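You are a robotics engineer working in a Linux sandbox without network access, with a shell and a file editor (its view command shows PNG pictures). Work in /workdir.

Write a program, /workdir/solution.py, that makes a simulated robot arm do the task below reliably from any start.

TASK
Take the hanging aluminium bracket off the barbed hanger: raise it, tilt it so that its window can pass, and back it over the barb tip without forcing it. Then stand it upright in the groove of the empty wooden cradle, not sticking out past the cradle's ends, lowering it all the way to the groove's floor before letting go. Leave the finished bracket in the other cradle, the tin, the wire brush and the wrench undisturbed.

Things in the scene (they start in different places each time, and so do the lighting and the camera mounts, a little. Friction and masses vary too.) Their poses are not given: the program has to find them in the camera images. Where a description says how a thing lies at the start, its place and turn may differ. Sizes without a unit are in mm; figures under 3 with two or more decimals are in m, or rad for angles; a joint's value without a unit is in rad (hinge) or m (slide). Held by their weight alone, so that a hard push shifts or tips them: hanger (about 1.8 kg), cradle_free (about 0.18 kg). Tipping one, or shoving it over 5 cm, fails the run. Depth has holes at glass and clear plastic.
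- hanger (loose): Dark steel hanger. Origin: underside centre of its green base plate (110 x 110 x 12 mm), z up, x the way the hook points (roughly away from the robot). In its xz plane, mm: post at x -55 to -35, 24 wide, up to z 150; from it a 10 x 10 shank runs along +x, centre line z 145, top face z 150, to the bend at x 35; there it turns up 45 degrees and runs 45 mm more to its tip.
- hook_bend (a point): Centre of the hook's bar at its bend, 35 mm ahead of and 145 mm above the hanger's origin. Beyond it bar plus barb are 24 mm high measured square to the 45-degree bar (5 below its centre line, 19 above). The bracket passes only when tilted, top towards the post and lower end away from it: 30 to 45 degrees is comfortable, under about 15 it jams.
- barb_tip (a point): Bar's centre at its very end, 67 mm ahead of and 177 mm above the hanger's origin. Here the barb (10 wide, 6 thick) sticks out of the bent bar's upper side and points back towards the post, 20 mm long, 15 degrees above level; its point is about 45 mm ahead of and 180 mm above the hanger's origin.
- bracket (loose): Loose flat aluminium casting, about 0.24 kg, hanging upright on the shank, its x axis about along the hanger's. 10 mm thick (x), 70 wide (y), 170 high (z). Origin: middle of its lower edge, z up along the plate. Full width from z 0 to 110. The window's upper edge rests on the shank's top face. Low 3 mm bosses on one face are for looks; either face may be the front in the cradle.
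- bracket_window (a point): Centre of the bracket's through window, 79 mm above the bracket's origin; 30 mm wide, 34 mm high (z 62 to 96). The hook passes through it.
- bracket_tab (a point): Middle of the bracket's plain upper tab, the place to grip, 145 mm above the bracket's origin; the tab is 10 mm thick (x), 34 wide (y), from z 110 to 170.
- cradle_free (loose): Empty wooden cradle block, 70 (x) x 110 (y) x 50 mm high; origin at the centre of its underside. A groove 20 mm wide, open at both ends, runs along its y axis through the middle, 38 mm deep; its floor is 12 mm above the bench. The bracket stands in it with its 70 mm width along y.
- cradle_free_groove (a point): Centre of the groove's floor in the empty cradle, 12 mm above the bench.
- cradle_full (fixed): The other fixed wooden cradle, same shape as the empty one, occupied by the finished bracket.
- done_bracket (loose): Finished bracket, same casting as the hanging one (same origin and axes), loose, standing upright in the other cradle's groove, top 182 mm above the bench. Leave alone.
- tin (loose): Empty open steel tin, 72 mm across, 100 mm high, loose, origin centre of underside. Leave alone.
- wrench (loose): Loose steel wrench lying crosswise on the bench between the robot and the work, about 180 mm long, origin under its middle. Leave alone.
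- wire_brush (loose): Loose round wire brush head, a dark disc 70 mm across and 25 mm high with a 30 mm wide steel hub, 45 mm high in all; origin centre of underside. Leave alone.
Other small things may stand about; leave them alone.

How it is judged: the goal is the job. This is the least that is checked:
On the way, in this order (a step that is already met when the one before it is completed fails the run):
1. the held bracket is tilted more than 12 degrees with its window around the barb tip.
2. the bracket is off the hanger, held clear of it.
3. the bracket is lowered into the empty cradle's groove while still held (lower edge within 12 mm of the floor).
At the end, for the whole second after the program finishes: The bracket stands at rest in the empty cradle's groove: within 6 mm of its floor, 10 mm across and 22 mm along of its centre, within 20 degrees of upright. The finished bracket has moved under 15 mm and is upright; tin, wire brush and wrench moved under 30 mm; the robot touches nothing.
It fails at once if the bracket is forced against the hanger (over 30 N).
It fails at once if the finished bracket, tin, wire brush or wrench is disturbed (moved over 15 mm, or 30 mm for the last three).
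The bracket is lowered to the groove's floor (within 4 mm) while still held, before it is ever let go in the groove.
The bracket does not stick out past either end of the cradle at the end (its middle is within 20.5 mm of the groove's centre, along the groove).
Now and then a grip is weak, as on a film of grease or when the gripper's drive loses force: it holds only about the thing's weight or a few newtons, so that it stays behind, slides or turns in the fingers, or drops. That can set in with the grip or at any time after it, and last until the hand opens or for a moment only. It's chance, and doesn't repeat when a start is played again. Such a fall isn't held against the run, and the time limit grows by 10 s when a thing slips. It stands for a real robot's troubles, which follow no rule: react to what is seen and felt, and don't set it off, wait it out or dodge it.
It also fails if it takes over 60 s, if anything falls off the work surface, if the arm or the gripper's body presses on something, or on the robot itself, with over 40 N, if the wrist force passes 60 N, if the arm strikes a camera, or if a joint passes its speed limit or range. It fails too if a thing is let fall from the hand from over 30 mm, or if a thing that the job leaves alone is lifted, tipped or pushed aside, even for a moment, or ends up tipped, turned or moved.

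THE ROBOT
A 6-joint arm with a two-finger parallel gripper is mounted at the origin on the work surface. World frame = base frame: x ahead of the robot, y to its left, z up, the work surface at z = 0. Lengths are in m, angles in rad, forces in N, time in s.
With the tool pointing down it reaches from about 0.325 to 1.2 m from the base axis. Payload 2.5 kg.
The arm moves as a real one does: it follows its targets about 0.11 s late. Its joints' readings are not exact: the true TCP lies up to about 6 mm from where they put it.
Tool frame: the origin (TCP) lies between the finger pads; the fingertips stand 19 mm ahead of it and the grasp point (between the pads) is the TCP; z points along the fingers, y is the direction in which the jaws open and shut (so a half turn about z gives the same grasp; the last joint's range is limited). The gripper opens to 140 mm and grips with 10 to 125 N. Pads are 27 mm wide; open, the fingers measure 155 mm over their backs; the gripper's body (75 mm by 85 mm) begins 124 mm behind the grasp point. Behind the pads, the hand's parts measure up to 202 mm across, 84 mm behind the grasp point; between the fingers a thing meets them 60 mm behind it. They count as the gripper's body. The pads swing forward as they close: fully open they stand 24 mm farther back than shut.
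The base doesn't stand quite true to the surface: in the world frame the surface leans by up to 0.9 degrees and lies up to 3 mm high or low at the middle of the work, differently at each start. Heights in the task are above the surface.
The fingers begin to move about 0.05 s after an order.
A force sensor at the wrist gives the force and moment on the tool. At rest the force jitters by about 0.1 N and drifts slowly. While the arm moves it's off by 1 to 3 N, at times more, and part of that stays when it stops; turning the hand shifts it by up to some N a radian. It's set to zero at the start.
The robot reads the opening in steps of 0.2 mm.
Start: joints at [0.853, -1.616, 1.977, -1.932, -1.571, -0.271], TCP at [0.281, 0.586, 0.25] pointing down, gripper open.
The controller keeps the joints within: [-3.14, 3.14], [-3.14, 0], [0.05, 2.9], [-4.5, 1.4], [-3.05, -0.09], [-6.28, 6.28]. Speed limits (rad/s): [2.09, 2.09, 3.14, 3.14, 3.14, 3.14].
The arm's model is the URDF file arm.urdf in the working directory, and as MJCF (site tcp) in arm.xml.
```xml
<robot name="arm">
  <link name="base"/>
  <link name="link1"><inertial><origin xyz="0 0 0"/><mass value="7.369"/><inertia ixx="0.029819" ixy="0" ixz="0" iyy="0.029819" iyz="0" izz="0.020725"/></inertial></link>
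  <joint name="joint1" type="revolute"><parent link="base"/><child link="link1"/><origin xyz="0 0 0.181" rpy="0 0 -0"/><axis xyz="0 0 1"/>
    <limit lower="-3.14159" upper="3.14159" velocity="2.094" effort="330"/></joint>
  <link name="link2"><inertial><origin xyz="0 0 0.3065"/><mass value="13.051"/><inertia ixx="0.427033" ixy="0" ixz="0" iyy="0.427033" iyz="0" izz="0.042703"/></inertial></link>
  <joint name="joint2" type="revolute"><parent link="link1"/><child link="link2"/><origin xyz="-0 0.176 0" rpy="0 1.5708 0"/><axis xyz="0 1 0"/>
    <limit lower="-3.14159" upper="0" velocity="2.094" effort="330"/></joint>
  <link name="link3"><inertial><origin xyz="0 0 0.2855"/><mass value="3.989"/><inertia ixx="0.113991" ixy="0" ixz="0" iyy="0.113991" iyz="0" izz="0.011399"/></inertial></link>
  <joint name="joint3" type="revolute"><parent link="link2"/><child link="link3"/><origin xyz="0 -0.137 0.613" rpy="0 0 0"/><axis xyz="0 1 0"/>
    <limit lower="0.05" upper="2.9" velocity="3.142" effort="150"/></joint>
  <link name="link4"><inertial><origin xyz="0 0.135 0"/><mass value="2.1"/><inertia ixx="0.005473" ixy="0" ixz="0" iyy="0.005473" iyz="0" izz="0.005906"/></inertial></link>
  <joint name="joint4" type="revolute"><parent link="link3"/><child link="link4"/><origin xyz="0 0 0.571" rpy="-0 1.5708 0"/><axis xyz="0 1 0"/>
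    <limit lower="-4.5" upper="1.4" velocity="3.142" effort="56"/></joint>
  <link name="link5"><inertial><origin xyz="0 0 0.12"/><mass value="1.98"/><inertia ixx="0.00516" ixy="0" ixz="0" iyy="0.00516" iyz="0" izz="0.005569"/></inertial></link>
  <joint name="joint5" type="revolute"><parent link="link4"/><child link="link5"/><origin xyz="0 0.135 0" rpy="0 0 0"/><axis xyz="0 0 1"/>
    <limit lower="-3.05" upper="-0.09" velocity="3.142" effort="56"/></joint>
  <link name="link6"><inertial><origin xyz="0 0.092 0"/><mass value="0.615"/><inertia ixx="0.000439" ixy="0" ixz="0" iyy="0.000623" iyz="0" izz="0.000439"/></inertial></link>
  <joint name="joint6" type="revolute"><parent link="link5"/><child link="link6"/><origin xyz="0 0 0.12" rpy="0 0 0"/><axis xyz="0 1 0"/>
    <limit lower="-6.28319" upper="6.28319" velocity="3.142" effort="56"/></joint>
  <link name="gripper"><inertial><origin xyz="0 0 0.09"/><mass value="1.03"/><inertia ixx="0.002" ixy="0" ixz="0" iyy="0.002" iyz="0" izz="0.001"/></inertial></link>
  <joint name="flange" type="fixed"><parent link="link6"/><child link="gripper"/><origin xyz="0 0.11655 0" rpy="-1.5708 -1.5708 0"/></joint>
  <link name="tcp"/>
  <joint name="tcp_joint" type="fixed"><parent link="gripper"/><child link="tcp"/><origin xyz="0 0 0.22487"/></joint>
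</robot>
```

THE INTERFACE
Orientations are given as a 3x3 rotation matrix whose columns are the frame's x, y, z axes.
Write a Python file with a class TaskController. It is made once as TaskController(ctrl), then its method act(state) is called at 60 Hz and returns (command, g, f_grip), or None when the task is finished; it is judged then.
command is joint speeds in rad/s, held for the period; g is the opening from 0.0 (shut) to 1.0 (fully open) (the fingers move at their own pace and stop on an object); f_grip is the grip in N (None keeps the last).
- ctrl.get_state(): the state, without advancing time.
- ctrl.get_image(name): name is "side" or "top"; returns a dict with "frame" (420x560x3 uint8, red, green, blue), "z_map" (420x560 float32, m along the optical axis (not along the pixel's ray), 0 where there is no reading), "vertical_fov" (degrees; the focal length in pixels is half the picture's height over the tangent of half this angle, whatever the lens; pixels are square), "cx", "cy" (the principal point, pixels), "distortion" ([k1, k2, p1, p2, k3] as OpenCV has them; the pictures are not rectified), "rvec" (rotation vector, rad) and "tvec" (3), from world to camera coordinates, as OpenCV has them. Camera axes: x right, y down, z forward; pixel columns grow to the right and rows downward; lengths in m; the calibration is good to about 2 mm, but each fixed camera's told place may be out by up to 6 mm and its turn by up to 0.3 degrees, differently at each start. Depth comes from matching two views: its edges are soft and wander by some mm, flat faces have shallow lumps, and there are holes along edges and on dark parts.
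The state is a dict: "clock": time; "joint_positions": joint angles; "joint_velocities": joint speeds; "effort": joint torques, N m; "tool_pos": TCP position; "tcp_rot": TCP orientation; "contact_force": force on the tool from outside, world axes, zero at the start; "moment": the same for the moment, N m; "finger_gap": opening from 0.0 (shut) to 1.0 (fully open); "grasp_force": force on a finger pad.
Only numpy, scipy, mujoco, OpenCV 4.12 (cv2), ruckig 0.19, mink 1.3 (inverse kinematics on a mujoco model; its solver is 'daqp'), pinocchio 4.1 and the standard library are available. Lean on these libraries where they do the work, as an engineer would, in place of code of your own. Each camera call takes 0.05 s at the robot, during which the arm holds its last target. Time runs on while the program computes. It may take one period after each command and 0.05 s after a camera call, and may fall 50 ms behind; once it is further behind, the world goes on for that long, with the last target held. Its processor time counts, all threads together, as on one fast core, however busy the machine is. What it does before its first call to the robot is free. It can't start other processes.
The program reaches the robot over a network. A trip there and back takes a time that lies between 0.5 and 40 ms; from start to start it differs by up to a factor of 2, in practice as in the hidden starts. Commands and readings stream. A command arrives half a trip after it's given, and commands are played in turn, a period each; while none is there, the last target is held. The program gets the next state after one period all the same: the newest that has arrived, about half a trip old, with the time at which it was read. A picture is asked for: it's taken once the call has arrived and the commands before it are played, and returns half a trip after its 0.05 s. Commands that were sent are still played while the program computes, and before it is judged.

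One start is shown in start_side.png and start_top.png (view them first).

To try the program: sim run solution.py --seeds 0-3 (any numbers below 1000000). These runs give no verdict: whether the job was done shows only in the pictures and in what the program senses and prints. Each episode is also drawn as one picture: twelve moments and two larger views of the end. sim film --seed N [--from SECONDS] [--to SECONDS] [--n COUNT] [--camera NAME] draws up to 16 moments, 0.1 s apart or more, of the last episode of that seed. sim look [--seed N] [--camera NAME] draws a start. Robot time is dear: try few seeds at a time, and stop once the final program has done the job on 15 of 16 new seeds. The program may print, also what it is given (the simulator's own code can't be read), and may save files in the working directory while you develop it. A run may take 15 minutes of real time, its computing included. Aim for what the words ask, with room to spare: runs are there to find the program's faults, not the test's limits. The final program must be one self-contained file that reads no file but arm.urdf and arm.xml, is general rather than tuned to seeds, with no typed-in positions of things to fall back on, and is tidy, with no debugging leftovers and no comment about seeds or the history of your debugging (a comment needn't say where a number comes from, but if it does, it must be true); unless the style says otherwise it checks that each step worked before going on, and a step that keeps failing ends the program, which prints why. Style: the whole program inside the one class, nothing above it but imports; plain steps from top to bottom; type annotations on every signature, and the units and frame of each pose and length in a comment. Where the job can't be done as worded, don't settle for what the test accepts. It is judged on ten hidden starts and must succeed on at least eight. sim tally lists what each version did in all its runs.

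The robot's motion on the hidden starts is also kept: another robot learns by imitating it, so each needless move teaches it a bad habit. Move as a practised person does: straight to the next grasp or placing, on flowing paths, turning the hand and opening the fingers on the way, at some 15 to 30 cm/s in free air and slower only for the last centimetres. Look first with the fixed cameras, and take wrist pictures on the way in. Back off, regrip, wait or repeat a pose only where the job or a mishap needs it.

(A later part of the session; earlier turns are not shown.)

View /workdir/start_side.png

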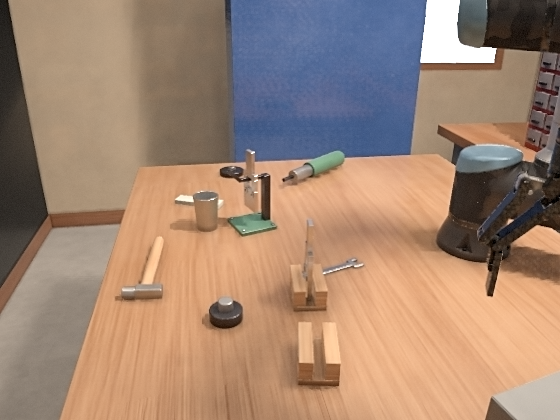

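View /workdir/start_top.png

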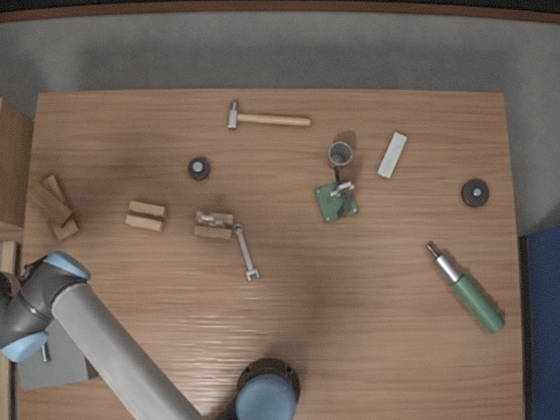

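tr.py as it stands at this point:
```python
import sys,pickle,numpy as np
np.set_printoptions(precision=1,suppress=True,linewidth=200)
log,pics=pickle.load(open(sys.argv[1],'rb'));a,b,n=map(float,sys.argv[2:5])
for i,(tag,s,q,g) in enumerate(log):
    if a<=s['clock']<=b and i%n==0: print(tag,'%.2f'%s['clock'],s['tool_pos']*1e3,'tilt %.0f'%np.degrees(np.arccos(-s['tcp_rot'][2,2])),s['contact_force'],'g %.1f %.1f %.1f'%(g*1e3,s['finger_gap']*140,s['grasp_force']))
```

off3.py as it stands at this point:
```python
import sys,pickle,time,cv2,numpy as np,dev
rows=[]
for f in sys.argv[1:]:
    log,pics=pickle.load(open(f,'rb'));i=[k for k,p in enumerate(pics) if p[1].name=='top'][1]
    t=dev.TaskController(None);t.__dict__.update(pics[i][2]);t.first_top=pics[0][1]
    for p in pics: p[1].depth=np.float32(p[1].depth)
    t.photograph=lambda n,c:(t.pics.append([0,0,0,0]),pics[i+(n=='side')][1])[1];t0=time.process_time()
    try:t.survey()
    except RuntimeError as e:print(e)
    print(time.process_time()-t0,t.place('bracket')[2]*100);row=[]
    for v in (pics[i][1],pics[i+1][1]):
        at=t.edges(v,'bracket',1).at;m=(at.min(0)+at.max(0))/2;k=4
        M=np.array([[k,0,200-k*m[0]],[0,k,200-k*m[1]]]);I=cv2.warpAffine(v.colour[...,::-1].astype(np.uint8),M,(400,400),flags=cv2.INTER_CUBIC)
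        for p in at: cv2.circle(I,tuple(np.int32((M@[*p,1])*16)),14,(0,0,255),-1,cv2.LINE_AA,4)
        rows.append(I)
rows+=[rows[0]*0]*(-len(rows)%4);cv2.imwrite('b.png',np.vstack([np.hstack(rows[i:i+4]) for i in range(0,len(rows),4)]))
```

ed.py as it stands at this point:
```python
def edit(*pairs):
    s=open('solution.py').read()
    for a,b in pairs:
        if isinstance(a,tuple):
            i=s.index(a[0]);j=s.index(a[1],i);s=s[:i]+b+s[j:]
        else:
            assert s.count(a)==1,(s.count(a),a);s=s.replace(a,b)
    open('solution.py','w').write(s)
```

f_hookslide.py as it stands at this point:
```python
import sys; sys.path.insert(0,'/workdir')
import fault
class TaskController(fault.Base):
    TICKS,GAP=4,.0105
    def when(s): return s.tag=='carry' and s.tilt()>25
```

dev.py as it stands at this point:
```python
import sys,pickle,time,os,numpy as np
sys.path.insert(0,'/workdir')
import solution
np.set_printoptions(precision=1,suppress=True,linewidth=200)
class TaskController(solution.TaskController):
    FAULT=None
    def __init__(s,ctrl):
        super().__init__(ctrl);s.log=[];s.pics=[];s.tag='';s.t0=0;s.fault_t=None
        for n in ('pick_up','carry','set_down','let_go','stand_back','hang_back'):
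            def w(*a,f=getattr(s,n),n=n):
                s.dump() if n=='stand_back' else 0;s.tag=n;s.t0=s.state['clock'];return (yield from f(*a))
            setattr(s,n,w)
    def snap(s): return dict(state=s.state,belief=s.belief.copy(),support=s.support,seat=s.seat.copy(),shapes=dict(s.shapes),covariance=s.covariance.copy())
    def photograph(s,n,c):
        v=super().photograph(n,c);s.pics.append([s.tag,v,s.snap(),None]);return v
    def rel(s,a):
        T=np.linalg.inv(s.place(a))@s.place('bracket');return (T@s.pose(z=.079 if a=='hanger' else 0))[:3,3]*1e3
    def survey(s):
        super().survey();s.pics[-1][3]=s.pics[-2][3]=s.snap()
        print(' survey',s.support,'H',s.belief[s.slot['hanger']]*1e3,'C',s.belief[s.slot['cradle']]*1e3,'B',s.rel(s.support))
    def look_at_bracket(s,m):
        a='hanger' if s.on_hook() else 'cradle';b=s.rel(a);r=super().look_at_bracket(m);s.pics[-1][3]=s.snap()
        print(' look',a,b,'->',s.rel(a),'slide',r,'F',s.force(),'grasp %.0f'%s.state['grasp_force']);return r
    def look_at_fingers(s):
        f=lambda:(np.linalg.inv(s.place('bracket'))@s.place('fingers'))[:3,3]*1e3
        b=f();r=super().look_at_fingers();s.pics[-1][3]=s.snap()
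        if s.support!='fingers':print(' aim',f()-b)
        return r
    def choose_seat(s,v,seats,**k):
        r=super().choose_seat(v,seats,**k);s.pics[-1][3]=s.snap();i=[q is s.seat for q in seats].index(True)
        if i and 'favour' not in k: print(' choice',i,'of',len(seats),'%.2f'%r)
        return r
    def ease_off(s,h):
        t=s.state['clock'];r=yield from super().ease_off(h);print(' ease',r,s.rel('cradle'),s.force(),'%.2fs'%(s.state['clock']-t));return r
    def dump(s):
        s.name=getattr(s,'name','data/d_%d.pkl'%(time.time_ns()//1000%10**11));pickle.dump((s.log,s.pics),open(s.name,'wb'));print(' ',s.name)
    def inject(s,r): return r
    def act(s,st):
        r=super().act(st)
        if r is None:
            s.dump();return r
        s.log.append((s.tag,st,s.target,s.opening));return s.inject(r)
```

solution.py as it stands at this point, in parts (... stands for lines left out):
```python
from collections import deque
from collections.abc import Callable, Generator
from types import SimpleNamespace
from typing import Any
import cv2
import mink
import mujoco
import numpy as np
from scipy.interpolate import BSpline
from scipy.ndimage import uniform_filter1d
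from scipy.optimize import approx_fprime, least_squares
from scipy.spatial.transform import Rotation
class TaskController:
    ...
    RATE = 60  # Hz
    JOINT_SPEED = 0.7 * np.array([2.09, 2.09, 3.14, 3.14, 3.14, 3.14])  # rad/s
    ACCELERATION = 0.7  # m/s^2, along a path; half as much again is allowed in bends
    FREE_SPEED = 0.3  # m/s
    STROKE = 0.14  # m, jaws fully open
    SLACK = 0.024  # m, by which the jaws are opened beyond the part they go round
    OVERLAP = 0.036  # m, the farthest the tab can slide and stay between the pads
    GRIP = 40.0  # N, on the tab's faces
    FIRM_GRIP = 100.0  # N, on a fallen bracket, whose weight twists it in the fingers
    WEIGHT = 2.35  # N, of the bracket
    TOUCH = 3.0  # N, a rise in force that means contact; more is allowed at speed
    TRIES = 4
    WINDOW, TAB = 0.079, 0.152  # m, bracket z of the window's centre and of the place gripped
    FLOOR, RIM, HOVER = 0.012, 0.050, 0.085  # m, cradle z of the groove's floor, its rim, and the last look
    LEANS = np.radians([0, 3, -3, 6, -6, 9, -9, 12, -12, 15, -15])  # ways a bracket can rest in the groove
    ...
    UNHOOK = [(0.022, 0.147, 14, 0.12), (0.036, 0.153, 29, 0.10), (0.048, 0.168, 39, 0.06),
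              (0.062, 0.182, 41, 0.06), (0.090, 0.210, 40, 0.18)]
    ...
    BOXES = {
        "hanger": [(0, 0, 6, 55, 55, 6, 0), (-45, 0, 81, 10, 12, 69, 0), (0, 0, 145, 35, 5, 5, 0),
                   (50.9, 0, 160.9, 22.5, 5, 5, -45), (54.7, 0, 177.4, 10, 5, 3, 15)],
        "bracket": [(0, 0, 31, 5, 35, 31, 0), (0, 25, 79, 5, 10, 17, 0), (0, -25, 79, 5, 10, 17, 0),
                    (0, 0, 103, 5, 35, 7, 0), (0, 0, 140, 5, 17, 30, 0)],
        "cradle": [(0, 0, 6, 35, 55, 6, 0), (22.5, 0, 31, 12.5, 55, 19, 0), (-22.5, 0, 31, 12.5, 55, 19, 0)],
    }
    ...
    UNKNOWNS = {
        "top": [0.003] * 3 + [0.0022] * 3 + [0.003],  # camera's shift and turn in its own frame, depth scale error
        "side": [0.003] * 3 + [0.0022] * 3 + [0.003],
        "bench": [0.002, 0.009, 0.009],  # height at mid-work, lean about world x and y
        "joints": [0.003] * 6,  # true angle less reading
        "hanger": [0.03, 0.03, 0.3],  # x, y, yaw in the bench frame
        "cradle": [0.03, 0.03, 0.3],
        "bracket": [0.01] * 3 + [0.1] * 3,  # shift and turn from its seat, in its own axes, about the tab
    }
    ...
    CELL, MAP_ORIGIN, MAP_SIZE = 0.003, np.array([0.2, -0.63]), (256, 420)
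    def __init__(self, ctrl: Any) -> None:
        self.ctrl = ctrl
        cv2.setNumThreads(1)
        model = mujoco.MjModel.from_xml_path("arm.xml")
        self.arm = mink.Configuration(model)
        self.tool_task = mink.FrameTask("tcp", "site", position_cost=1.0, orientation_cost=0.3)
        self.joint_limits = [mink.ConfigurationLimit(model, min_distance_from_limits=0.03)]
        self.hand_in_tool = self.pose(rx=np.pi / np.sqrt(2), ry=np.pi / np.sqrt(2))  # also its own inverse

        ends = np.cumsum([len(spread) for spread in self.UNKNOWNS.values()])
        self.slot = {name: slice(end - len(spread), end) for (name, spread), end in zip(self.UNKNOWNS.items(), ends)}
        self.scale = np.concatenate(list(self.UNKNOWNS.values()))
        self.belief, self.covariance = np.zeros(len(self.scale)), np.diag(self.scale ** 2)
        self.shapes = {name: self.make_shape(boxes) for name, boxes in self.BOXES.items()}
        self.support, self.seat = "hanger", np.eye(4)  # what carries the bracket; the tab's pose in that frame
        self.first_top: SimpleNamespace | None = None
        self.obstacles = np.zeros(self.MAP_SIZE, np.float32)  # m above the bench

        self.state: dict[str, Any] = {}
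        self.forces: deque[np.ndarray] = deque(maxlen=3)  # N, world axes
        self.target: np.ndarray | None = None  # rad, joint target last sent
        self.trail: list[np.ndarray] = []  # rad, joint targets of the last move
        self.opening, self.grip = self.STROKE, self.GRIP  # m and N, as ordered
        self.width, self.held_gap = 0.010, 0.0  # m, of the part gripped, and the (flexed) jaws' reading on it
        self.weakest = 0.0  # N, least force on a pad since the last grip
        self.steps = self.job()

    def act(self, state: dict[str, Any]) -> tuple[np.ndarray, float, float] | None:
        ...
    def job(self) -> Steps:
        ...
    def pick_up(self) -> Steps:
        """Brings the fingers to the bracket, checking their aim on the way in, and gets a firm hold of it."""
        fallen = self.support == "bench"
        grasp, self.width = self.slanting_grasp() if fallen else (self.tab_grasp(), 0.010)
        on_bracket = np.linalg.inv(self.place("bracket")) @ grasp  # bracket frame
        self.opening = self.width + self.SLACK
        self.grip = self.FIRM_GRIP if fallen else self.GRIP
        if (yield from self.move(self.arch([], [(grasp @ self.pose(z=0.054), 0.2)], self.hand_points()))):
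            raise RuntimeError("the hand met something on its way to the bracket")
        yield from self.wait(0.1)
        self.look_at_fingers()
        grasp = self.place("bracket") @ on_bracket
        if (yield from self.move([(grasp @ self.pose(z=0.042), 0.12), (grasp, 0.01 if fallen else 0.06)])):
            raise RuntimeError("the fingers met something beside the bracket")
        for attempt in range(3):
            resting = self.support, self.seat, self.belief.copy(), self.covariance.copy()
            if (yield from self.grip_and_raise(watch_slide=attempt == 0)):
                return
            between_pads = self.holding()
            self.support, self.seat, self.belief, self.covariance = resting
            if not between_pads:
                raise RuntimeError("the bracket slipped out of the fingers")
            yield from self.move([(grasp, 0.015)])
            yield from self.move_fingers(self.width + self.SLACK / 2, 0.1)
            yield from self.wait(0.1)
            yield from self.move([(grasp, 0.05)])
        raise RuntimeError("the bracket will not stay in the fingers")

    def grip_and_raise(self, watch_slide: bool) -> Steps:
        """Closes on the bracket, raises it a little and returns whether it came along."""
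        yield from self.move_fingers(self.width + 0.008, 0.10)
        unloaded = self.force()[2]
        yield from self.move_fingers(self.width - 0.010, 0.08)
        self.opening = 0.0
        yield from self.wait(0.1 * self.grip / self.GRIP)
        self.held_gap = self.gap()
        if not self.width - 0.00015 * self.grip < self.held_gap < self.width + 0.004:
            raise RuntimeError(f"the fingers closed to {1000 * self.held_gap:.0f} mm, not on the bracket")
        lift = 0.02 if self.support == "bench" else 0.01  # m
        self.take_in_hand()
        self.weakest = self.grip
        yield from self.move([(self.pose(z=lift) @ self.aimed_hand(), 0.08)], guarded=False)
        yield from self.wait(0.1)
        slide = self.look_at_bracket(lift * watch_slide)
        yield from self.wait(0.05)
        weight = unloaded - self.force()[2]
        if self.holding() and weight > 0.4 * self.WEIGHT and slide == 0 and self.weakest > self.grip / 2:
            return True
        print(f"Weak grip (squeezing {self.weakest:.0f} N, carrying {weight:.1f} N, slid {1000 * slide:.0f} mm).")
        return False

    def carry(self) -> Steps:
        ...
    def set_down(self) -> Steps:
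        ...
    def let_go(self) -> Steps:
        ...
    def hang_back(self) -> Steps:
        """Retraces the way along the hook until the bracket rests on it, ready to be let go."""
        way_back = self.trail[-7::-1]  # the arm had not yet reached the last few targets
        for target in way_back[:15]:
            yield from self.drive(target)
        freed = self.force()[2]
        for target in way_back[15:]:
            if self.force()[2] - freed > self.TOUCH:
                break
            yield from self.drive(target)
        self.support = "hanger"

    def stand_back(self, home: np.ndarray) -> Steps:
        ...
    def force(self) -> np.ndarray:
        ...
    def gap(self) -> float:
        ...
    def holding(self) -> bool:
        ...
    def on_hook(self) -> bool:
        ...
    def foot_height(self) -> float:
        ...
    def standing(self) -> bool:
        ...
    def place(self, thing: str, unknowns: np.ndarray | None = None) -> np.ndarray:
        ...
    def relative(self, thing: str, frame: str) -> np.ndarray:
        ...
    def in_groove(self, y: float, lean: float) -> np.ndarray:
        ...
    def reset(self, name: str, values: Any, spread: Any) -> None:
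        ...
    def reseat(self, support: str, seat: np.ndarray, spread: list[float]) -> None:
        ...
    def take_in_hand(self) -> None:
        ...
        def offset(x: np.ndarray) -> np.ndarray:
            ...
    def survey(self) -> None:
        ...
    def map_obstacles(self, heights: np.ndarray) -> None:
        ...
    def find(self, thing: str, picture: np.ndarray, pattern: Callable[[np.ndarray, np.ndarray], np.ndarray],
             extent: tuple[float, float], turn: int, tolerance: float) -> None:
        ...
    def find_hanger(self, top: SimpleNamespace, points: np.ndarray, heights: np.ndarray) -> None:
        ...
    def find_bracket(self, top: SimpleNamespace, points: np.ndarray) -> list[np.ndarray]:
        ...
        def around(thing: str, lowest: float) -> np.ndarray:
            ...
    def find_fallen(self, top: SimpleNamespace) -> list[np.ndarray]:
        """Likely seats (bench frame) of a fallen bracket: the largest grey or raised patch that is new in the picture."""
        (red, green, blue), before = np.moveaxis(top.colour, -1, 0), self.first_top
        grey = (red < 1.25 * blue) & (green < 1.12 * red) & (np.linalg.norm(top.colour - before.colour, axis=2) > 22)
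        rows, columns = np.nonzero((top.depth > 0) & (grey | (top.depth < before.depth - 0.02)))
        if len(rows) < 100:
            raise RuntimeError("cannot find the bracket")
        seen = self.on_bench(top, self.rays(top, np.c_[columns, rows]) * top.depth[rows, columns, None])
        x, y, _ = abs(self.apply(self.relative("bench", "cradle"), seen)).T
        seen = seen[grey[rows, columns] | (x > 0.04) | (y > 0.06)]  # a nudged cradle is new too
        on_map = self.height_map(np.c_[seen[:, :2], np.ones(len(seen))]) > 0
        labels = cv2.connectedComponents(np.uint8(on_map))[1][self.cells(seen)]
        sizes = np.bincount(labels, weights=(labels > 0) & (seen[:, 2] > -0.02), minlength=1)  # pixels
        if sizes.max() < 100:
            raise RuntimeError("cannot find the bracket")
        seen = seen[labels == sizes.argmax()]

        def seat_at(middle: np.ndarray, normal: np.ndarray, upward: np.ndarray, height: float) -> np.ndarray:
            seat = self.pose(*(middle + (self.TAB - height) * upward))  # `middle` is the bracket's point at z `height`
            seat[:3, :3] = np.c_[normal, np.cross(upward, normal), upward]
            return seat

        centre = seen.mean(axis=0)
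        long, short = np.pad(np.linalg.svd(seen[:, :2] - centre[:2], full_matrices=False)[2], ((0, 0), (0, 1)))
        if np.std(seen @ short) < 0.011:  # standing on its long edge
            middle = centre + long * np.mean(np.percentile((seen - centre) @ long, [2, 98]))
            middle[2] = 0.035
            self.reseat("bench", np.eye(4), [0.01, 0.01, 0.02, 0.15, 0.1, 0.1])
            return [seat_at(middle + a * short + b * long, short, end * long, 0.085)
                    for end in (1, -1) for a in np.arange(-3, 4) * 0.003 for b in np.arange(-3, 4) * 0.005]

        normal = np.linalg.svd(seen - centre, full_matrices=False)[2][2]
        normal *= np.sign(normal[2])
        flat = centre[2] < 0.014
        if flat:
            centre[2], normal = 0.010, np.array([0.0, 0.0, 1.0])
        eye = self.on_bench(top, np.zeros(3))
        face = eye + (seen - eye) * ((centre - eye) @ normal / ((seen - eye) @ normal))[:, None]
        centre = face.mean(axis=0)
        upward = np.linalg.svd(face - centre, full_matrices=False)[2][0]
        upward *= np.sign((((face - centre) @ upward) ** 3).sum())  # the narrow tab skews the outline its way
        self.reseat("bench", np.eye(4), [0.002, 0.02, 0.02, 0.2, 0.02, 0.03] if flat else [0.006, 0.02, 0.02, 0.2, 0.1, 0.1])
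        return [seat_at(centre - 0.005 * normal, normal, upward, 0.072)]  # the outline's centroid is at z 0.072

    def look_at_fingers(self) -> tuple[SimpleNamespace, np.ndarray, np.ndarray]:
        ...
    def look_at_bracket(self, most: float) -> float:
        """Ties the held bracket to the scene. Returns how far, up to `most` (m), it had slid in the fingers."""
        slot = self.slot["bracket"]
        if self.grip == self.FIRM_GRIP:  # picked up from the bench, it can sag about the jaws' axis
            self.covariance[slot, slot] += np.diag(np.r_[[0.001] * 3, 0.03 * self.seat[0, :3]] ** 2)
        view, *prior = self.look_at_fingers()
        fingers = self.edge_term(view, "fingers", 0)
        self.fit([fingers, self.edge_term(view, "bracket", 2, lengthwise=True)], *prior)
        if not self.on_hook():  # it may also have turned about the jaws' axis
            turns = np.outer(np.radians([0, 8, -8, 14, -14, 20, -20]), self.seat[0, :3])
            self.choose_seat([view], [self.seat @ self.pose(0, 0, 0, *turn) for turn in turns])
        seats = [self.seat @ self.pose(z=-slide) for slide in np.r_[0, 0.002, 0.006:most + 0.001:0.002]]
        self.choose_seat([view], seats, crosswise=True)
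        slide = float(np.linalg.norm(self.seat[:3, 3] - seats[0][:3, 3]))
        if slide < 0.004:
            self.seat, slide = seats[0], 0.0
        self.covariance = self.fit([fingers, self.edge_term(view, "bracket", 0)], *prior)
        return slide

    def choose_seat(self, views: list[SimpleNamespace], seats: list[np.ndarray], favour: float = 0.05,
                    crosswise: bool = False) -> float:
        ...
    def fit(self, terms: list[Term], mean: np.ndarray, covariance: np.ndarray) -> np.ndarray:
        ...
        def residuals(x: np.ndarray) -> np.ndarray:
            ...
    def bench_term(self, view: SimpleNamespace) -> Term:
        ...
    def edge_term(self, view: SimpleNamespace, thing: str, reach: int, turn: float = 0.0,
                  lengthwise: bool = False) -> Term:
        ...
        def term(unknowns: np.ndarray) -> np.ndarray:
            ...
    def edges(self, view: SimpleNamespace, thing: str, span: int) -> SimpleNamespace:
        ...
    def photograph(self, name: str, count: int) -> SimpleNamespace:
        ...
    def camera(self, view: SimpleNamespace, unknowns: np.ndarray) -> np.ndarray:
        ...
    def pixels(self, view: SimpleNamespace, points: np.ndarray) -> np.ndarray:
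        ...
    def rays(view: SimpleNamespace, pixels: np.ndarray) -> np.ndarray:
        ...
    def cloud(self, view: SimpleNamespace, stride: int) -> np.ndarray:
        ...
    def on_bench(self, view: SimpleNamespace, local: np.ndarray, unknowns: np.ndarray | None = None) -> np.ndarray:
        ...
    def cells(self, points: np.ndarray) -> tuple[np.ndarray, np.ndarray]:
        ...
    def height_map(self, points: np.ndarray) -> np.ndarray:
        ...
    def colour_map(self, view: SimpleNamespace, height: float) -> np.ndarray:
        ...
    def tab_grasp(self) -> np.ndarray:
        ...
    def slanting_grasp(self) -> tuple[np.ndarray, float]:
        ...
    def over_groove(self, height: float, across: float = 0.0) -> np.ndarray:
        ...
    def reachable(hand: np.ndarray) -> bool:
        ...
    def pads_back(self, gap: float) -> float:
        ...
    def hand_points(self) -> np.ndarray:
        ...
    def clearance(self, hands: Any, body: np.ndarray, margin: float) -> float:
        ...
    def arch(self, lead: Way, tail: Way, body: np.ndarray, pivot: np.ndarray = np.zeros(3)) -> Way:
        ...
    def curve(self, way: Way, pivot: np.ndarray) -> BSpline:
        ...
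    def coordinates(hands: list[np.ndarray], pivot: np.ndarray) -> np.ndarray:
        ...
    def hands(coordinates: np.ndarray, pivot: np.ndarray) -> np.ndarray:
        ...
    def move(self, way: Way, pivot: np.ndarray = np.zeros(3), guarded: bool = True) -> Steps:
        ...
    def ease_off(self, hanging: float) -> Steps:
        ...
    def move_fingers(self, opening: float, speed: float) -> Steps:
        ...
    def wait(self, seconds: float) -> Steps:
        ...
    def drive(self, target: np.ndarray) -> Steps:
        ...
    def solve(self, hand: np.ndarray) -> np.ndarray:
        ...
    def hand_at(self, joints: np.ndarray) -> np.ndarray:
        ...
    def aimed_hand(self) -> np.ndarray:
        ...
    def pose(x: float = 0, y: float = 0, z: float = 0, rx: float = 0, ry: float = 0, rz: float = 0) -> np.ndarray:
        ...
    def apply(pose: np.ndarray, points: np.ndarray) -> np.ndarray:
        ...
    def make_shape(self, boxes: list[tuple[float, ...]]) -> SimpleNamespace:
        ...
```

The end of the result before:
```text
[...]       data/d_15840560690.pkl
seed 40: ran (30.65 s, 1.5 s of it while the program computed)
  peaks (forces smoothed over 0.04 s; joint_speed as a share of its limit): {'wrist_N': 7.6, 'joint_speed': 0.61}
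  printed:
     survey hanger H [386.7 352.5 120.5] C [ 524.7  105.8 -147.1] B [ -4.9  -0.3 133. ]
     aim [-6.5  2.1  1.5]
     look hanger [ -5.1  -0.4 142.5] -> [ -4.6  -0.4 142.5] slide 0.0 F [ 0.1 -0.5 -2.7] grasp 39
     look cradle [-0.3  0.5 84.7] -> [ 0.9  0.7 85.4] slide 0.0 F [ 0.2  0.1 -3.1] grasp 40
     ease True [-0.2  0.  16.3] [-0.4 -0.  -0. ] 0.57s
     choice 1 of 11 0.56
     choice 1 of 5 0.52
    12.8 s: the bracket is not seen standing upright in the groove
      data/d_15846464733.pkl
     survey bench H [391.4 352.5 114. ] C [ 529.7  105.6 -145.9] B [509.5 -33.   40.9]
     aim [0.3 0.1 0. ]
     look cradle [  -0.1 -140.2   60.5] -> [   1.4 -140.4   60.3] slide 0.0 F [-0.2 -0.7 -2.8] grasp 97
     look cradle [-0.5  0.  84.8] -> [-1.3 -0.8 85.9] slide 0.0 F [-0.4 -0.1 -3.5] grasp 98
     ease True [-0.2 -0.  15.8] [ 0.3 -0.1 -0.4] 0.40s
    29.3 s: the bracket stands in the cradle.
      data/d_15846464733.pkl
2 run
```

```bash
cd /workdir; python tr.py data/d_15840560690.pkl 5.6 8.9 4; export OMP_NUM_THREADS=1 OPENBLAS_NUM_THREADS=1; python off3.py data/d_15806730345.pkl data/d_15805272056.pkl
```

View /workdir/b.png

```text
carry 5.65 [582.1  58.4 217.7] tilt 1 [ 0.4  0.3 -2.6] g 0.0 8.7 39.3
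carry 5.72 [582.1  58.4 217.8] tilt 1 [ 0.5  0.4 -2.5] g 0.0 8.7 39.3
carry 5.78 [581.8  58.5 218. ] tilt 2 [ 1.1  0.5 -2.7] g 0.0 8.7 39.3
carry 5.85 [581.3  58.6 218.4] tilt 3 [ 0.3  0.4 -2.7] g 0.0 8.7 39.3
carry 5.92 [580.5  58.7 218.8] tilt 5 [ 0.   0.2 -2.1] g 0.0 8.7 39.3
carry 5.98 [579.6  58.9 219.1] tilt 8 [ 0.  -0.7 -2.3] g 0.0 8.7 39.2
carry 6.05 [578.8  59.  219.4] tilt 10 [-0.7  0.  -1.9] g 0.0 9.3 17.7
carry 6.12 [578.   59.2 219.5] tilt 12 [-0.5 -0.1 -2.7] g 0.0 8.2 46.3
carry 6.18 [577.3  59.3 219.6] tilt 14 [ 0.3 -0.1 -2.1] g 0.0 8.2 46.3
carry 6.25 [576.6  59.4 219.6] tilt 16 [-0.4  0.1 -2.4] g 0.0 8.2 46.3
carry 6.32 [576.   59.5 219.6] tilt 18 [-0.4 -0.3 -2.8] g 0.0 8.2 46.3
carry 6.38 [575.4  59.6 219.5] tilt 20 [ 0.3  0.1 -2.4] g 0.0 8.2 46.3
carry 6.45 [574.9  59.7 219.3] tilt 22 [-0.4  0.1 -2.5] g 0.0 8.2 46.3
carry 6.52 [574.4  59.7 219.3] tilt 24 [-0.7 -0.  -2.8] g 0.0 8.2 46.3
carry 6.58 [574.1  59.7 219.4] tilt 26 [-0.4  0.6 -2.6] g 0.0 8.2 46.3
carry 6.65 [573.9  59.8 219.6] tilt 28 [-0.4 -0.  -2.7] g 0.0 8.2 46.3
carry 6.72 [573.7  59.8 220. ] tilt 30 [-0.2 -0.1 -2.1] g 0.0 8.2 46.3
carry 6.78 [573.7  59.8 220.6] tilt 31 [-0.4  0.4 -2.6] g 0.0 8.2 46.3
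carry 6.85 [573.7  59.8 221.4] tilt 33 [-0.6  0.6 -2.8] g 0.0 8.2 46.3
carry 6.92 [573.9  59.7 222.4] tilt 34 [-0.6  0.3 -2.8] g 0.0 8.2 46.3
carry 6.98 [574.2  59.7 223.5] tilt 36 [ 0.1  0.5 -3. ] g 0.0 8.2 46.3
carry 7.05 [574.8  59.6 224.7] tilt 37 [-0.3  0.1 -3. ] g 0.0 8.2 46.3
carry 7.12 [575.5  59.6 226. ] tilt 38 [-5.5  0.4 -2.5] g 0.0 8.2 46.4
hang_back 7.18 [576.1  59.5 226.9] tilt 39 [-3.7  0.5 -2.5] g 0.0 8.2 46.6
hang_back 7.25 [575.5  59.6 226.1] tilt 38 [-0.3  0.4 -3.2] g 0.0 8.2 46.3
hang_back 7.32 [574.9  59.6 225.1] tilt 37 [-0.2  0.2 -2.5] g 0.0 8.2 46.4
hang_back 7.38 [574.4  59.7 223.9] tilt 36 [-0.3  0.8 -2.9] g 0.0 8.2 46.3
hang_back 7.45 [574.   59.7 222.8] tilt 35 [-0.7  0.4 -2.9] g 0.0 8.2 46.3
hang_back 7.52 [573.8  59.8 221.8] tilt 34 [-0.8  0.  -2.6] g 0.0 8.2 46.3
hang_back 7.58 [573.6  59.8 220.9] tilt 32 [ 0.3 -0.1 -2.4] g 0.0 8.2 46.3
hang_back 7.65 [573.6  59.8 220.2] tilt 31 [-0.6  0.6 -3.2] g 0.0 8.2 46.3
hang_back 7.72 [573.7  59.8 219.7] tilt 29 [-0.5  0.6 -2.1] g 0.0 8.2 46.3
hang_back 7.78 [573.9  59.8 219.4] tilt 27 [-0.3  0.8 -2.8] g 0.0 8.2 46.3
hang_back 7.85 [574.2  59.7 219.3] tilt 25 [-0.5  0.1 -2.6] g 0.0 8.2 46.3
hang_back 7.92 [574.6  59.7 219.3] tilt 23 [-0.3  0.7 -3.3] g 0.0 8.2 46.3
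hang_back 7.98 [575.1  59.6 219.4] tilt 21 [-0.3  0.1 -2.5] g 0.0 8.2 46.3
hang_back 8.05 [575.7  59.6 219.5] tilt 19 [-0.1  0.3 -2.2] g 0.0 8.2 46.3
hang_back 8.12 [576.3  59.5 219.6] tilt 17 [-0.6  0.1 -2.2] g 0.0 8.2 46.3
hang_back 8.18 [576.9  59.4 219.6] tilt 15 [-0.1 -0.  -2.9] g 0.0 8.2 46.3
hang_back 8.25 [577.6  59.3 219.6] tilt 13 [-0.7 -0.  -3. ] g 0.0 8.2 46.3
hang_back 8.32 [578.4  59.1 219.4] tilt 11 [ 0.3  0.2 -3.1] g 0.0 8.2 46.3
hang_back 8.38 [579.2  59.  219.2] tilt 9 [ 0.   0.2 -2.8] g 0.0 8.2 46.3
hang_back 8.45 [580.   58.9 218.9] tilt 6 [-0.1  0.  -3. ] g 0.0 8.2 46.3
hang_back 8.52 [580.8  58.7 218.6] tilt 4 [ 0.6  0.4 -2.6] g 0.0 8.2 46.3
hang_back 8.58 [581.6  58.5 218.2] tilt 3 [ 0.7  0.3 -2.4] g 0.0 8.2 46.3
hang_back 8.65 [582.1  58.4 217.9] tilt 1 [ 0.6  0.1 -2.9] g 0.0 8.2 46.3
hang_back 8.72 [582.3  58.4 217.8] tilt 1 [ 0.4  0.1 -2.6] g 0.0 8.2 46.3
stand_back 8.78 [582.2  58.4 217.7] tilt 1 [-0.3  0.2 -3. ] g 34.0 8.2 46.3
stand_back 8.85 [582.2  58.4 217.7] tilt 1 [-0.3  0.1 -0.2] g 34.0 14.1 0.0
cannot make out how the fallen bracket lies
0.851148248 [ 96.5 -14.   22.3   0.1]
 survey bench H [523.6 317.6  -9.2] C [655.3  45.3  56.8] B [ 457.9 -286.7   37.6]
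1.0434593909999998 [  -1.1 -100.    -2.8    4. ]
```

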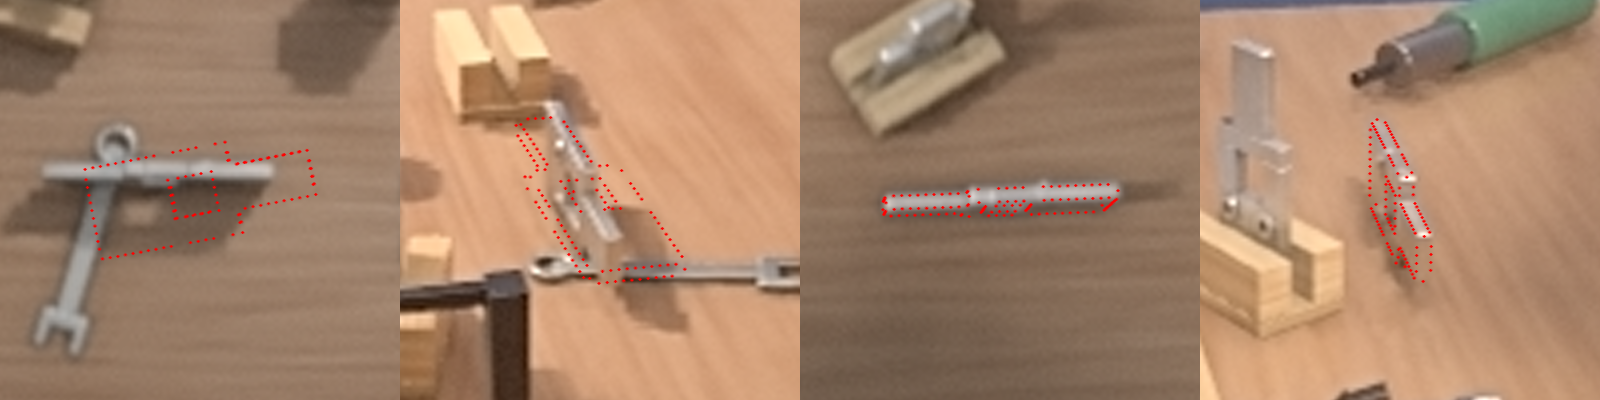

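```bash
cd /workdir; python - <<'E'
from ed import edit
edit((("        for attempt in range(3):\n            resting","    def grip_and_raise"),'''        yield from self.take_hold()

    def take_hold(self) -> Steps:
        """Grips the bracket between the open fingers, afresh if the grip proves weak."""
        for attempt in range(3):
            self.before_grip = self.support, self.seat, self.belief.copy(), self.covariance.copy(), self.aimed_hand()
            if (yield from self.grip_and_raise(watch_slide=attempt == 0)):
                return
            if not self.holding():
                raise RuntimeError("the bracket slipped out of the fingers")
            yield from self.put_back()
        raise RuntimeError("the bracket will not stay in the fingers")

    def put_back(self) -> Steps:
        """Sets the raised bracket down where it was gripped and opens the fingers round it."""
        self.support, self.seat, self.belief, self.covariance, grasp = self.before_grip
        yield from self.move([(grasp, 0.015)])
        yield from self.move_fingers(self.width + self.SLACK / 2, 0.1)
        yield from self.wait(0.1)
        yield from self.move([(grasp, 0.05)])

'''),
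("        self.weakest = 0.0 ","        self.before_grip: tuple[Any, ...] = ()  # support, seat, belief, covariance and hand pose\n        self.weakest = 0.0 "),
("""        \"\"\"Retraces the way along the hook until the bracket rests on it, ready to be let go.\"\"\"""",
"""        \"\"\"Retraces the way along the hook and grips afresh; if the bracket comes to rest sooner, leaves it there.\"\"\""""),
("""            if self.force()[2] - freed > self.TOUCH:
                break
            yield from self.drive(target)
        self.support = "hanger"
""","""            if self.force()[2] - freed > self.TOUCH or not self.holding():
                self.support = "hanger"
                return
            yield from self.drive(target)
        yield from self.put_back()
        view = self.photograph("side", 1)
        slot = self.slot["hanger"]
        self.covariance[slot, slot] += np.diag([0.005, 0.005, 0.01]) ** 2  # the snag may have dragged the hanger
        prior = self.belief.copy(), self.covariance
        for reach in (7, 1):  # pixels
            self.covariance = self.fit([self.edge_term(view, "hanger", reach)], *prior)
        yield from self.take_hold()
"""),
(("        centre = seen.mean(axis=0)\n        long, short","            self.reseat(\"bench\", np.eye(4), [0.01, 0.01"),'''        raised = seen[seen[:, 2] > 0.02] * [1, 1, 0]
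        if len(raised) > 100 and np.linalg.eigvalsh(np.cov(raised[:, :2].T))[0] < 0.011 ** 2:  # on its long edge
            centre = raised.mean(axis=0)
            long, short, _ = np.linalg.svd(raised - centre, full_matrices=False)[2]
            middle = centre + long * np.mean(np.percentile((raised - centre) @ long, [2, 98])) + [0, 0, 0.035]
'''),
("        normal = np.linalg.svd(seen - centre, full_matrices=False)[2][2]\n","        centre = seen.mean(axis=0)\n        normal = np.linalg.svd(seen - centre, full_matrices=False)[2][2]\n"),
("for turn in turns])","for turn in turns], favour=0.04)"),
)
s=open('dev.py').read().replace("'favour' not in k","k.get('favour')!=0");open('dev.py','w').write(s)
E
export OMP_NUM_THREADS=1 OPENBLAS_NUM_THREADS=1; python off3.py data/d_15806730345.pkl data/d_15805272056.pkl data/d_15846464733.pkl data/d_15539779949.pkl data/d_15539388844.pkl data/d_15030238505.pkl; sim run f_hookslide.py --seeds 41-43 | grep -v drawn
```

View /workdir/b.png

```text
 survey bench H [607.8 242.2 -19.1] C [ 460.5 -318.     3.6] B [ 452.9 -136.7   34.3]
1.0043486160000001 [   1.4 -100.    -1.6    3.4]
 survey bench H [523.6 317.6  -9. ] C [655.3  45.3  56.7] B [ 458.  -286.4   37.7]
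1.029283996 [  -0.6 -100.    -2.6    4.1]
 survey bench H [391.5 352.5 114.7] C [ 529.8  105.7 -145.6] B [509.6 -33.   40.8]
1.047308273 [-3.8 99.9  1.1  4.1]
cannot make out how the fallen bracket lies
0.8017942459999996 [ 1.6 -3.  99.9 -1. ]
 survey bench H [ 410.1 -167.7  262.6] C [ 394.6  350.4 -310.3] B [479.  130.3   4.3]
0.8099337719999999 [100.   -0.8   1.4   0.1]
 survey bench H [ 560.2 -120.9  176.1] C [685.9  12.6 190.2] B [748.5 115.6 -57.3]
0.8079618010000003 [30.6 -1.9 95.2 -5.7]
seed 41: ran (22.45 s, 0.66 s of it while the program computed)
  peaks (forces smoothed over 0.04 s; joint_speed as a share of its limit): {'wrist_N': 7.68, 'joint_speed': 0.46}
  printed:
     survey hanger H [ 437.3 -277.8   54.1] C [607.7 336.6  82.2] B [  2.8   0.1 133. ]
     aim [-2.5 -0.   1.2]
     look hanger [  2.7   0.1 142.5] -> [  3.8  -0.2 142.8] slide 0.0 F [-0.2 -0.5 -2.8] grasp 40
     FAULT at 7.53
     look hanger [  1.2   0.1 142.5] -> [  2.3  -0.1 142.5] slide 0.0 F [-0.2 -0.6 -2.9] grasp 39
    11.8 s: the bracket caught on the hook
     look cradle [-0.6 -0.1 84.8] -> [-4.8  0.1 84.7] slide 0.0 F [-0.4 -0.6 -3.3] grasp 39
     ease True [-0.3 -0.1 11.7] [-0.1 -0.7 -0.2] 0.38s
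    21.1 s: the bracket stands in the cradle.
      data/d_15957264614.pkl
seed 42: ran (14.93 s, 0.69 s of it while the program computed)
  peaks (forces smoothed over 0.04 s; joint_speed as a share of its limit): {'wrist_N': 6.27, 'joint_speed': 0.36}
  printed:
     survey hanger H [618.5  16.9 -97.3] C [529.5 210.8 163. ] B [  8.3  -0.1 133. ]
     aim [ 3.6 -0.2  1.1]
     look hanger [  8.3  -0.  142.6] -> [  7.9  -0.2 142.8] slide 0.0 F [ 0.3 -0.3 -2.2] grasp 39
     FAULT at 6.85
     look cradle [-0.5  0.  85.1] -> [-1.6  0.9 84.9] slide 0.0 F [ 0.4 -0.1 -2.6] grasp 41
     ease True [-0. -0. 14.] [ 0.1 -0.2  0.4] 0.23s
    13.6 s: the bracket stands in the cradle.
      data/d_15950497316.pkl
seed 43: ran (23.33 s, 0.62 s of it while the program computed)
  peaks (forces smoothed over 0.04 s; joint_speed as a share of its limit): {'wrist_N': 9.23, 'joint_speed': 0.36}
  printed:
     survey hanger H [ 562.1 -154.2  119.2] C [463.2 327.9  62.4] B [ -0.2   0.4 133. ]
     aim [-3.3  0.1  0.4]
     look hanger [ -0.3   0.5 142.5] -> [  0.8   0.1 142.8] slide 0.0 F [-0.1  0.2 -3.1] grasp 40
     FAULT at 7.20
     choice 3 of 5 0.70
     look hanger [ -2.3   0.4 142.5] -> [ -1.7   0.4 134.5] slide 0.008000000000000002 F [-0.1 -0.  -2.5] grasp 39
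    Weak grip (squeezing 39 N, carrying 2.0 N, slid 8 mm).
     look hanger [ -2.3   0.4 142.6] -> [ -1.4   0.  142.9] slide 0.0 F [-0.6  0.2 -2.7] grasp 47
    13.4 s: the bracket caught on the hook
     look cradle [-0.5 -0.2 85. ] -> [-2.6  2.2 84.2] slide 0.0 F [-0.3 -0.2 -3. ] grasp 47
     ease True [-0.2 -0.1 16.3] [-0.6 -0.2  0. ] 0.48s
    22.0 s: the bracket stands in the cradle.
      data/d_15969280946.pkl
3 run
```

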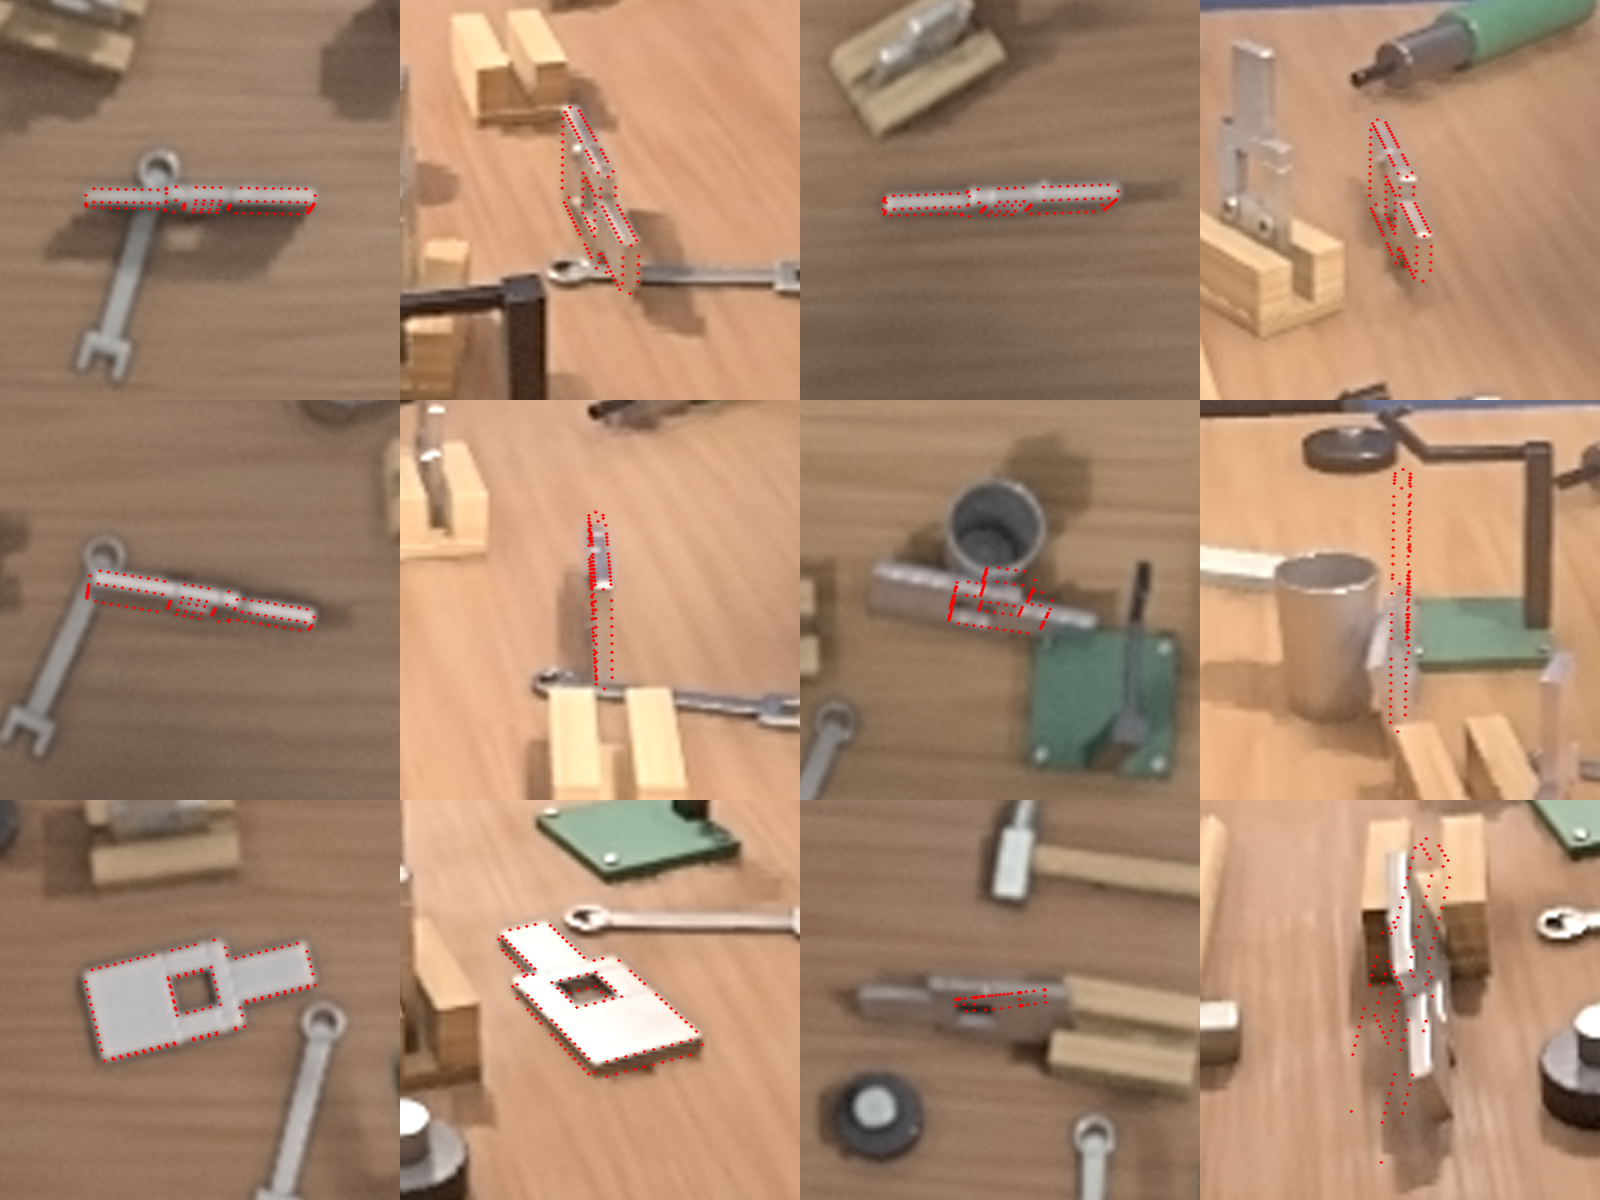

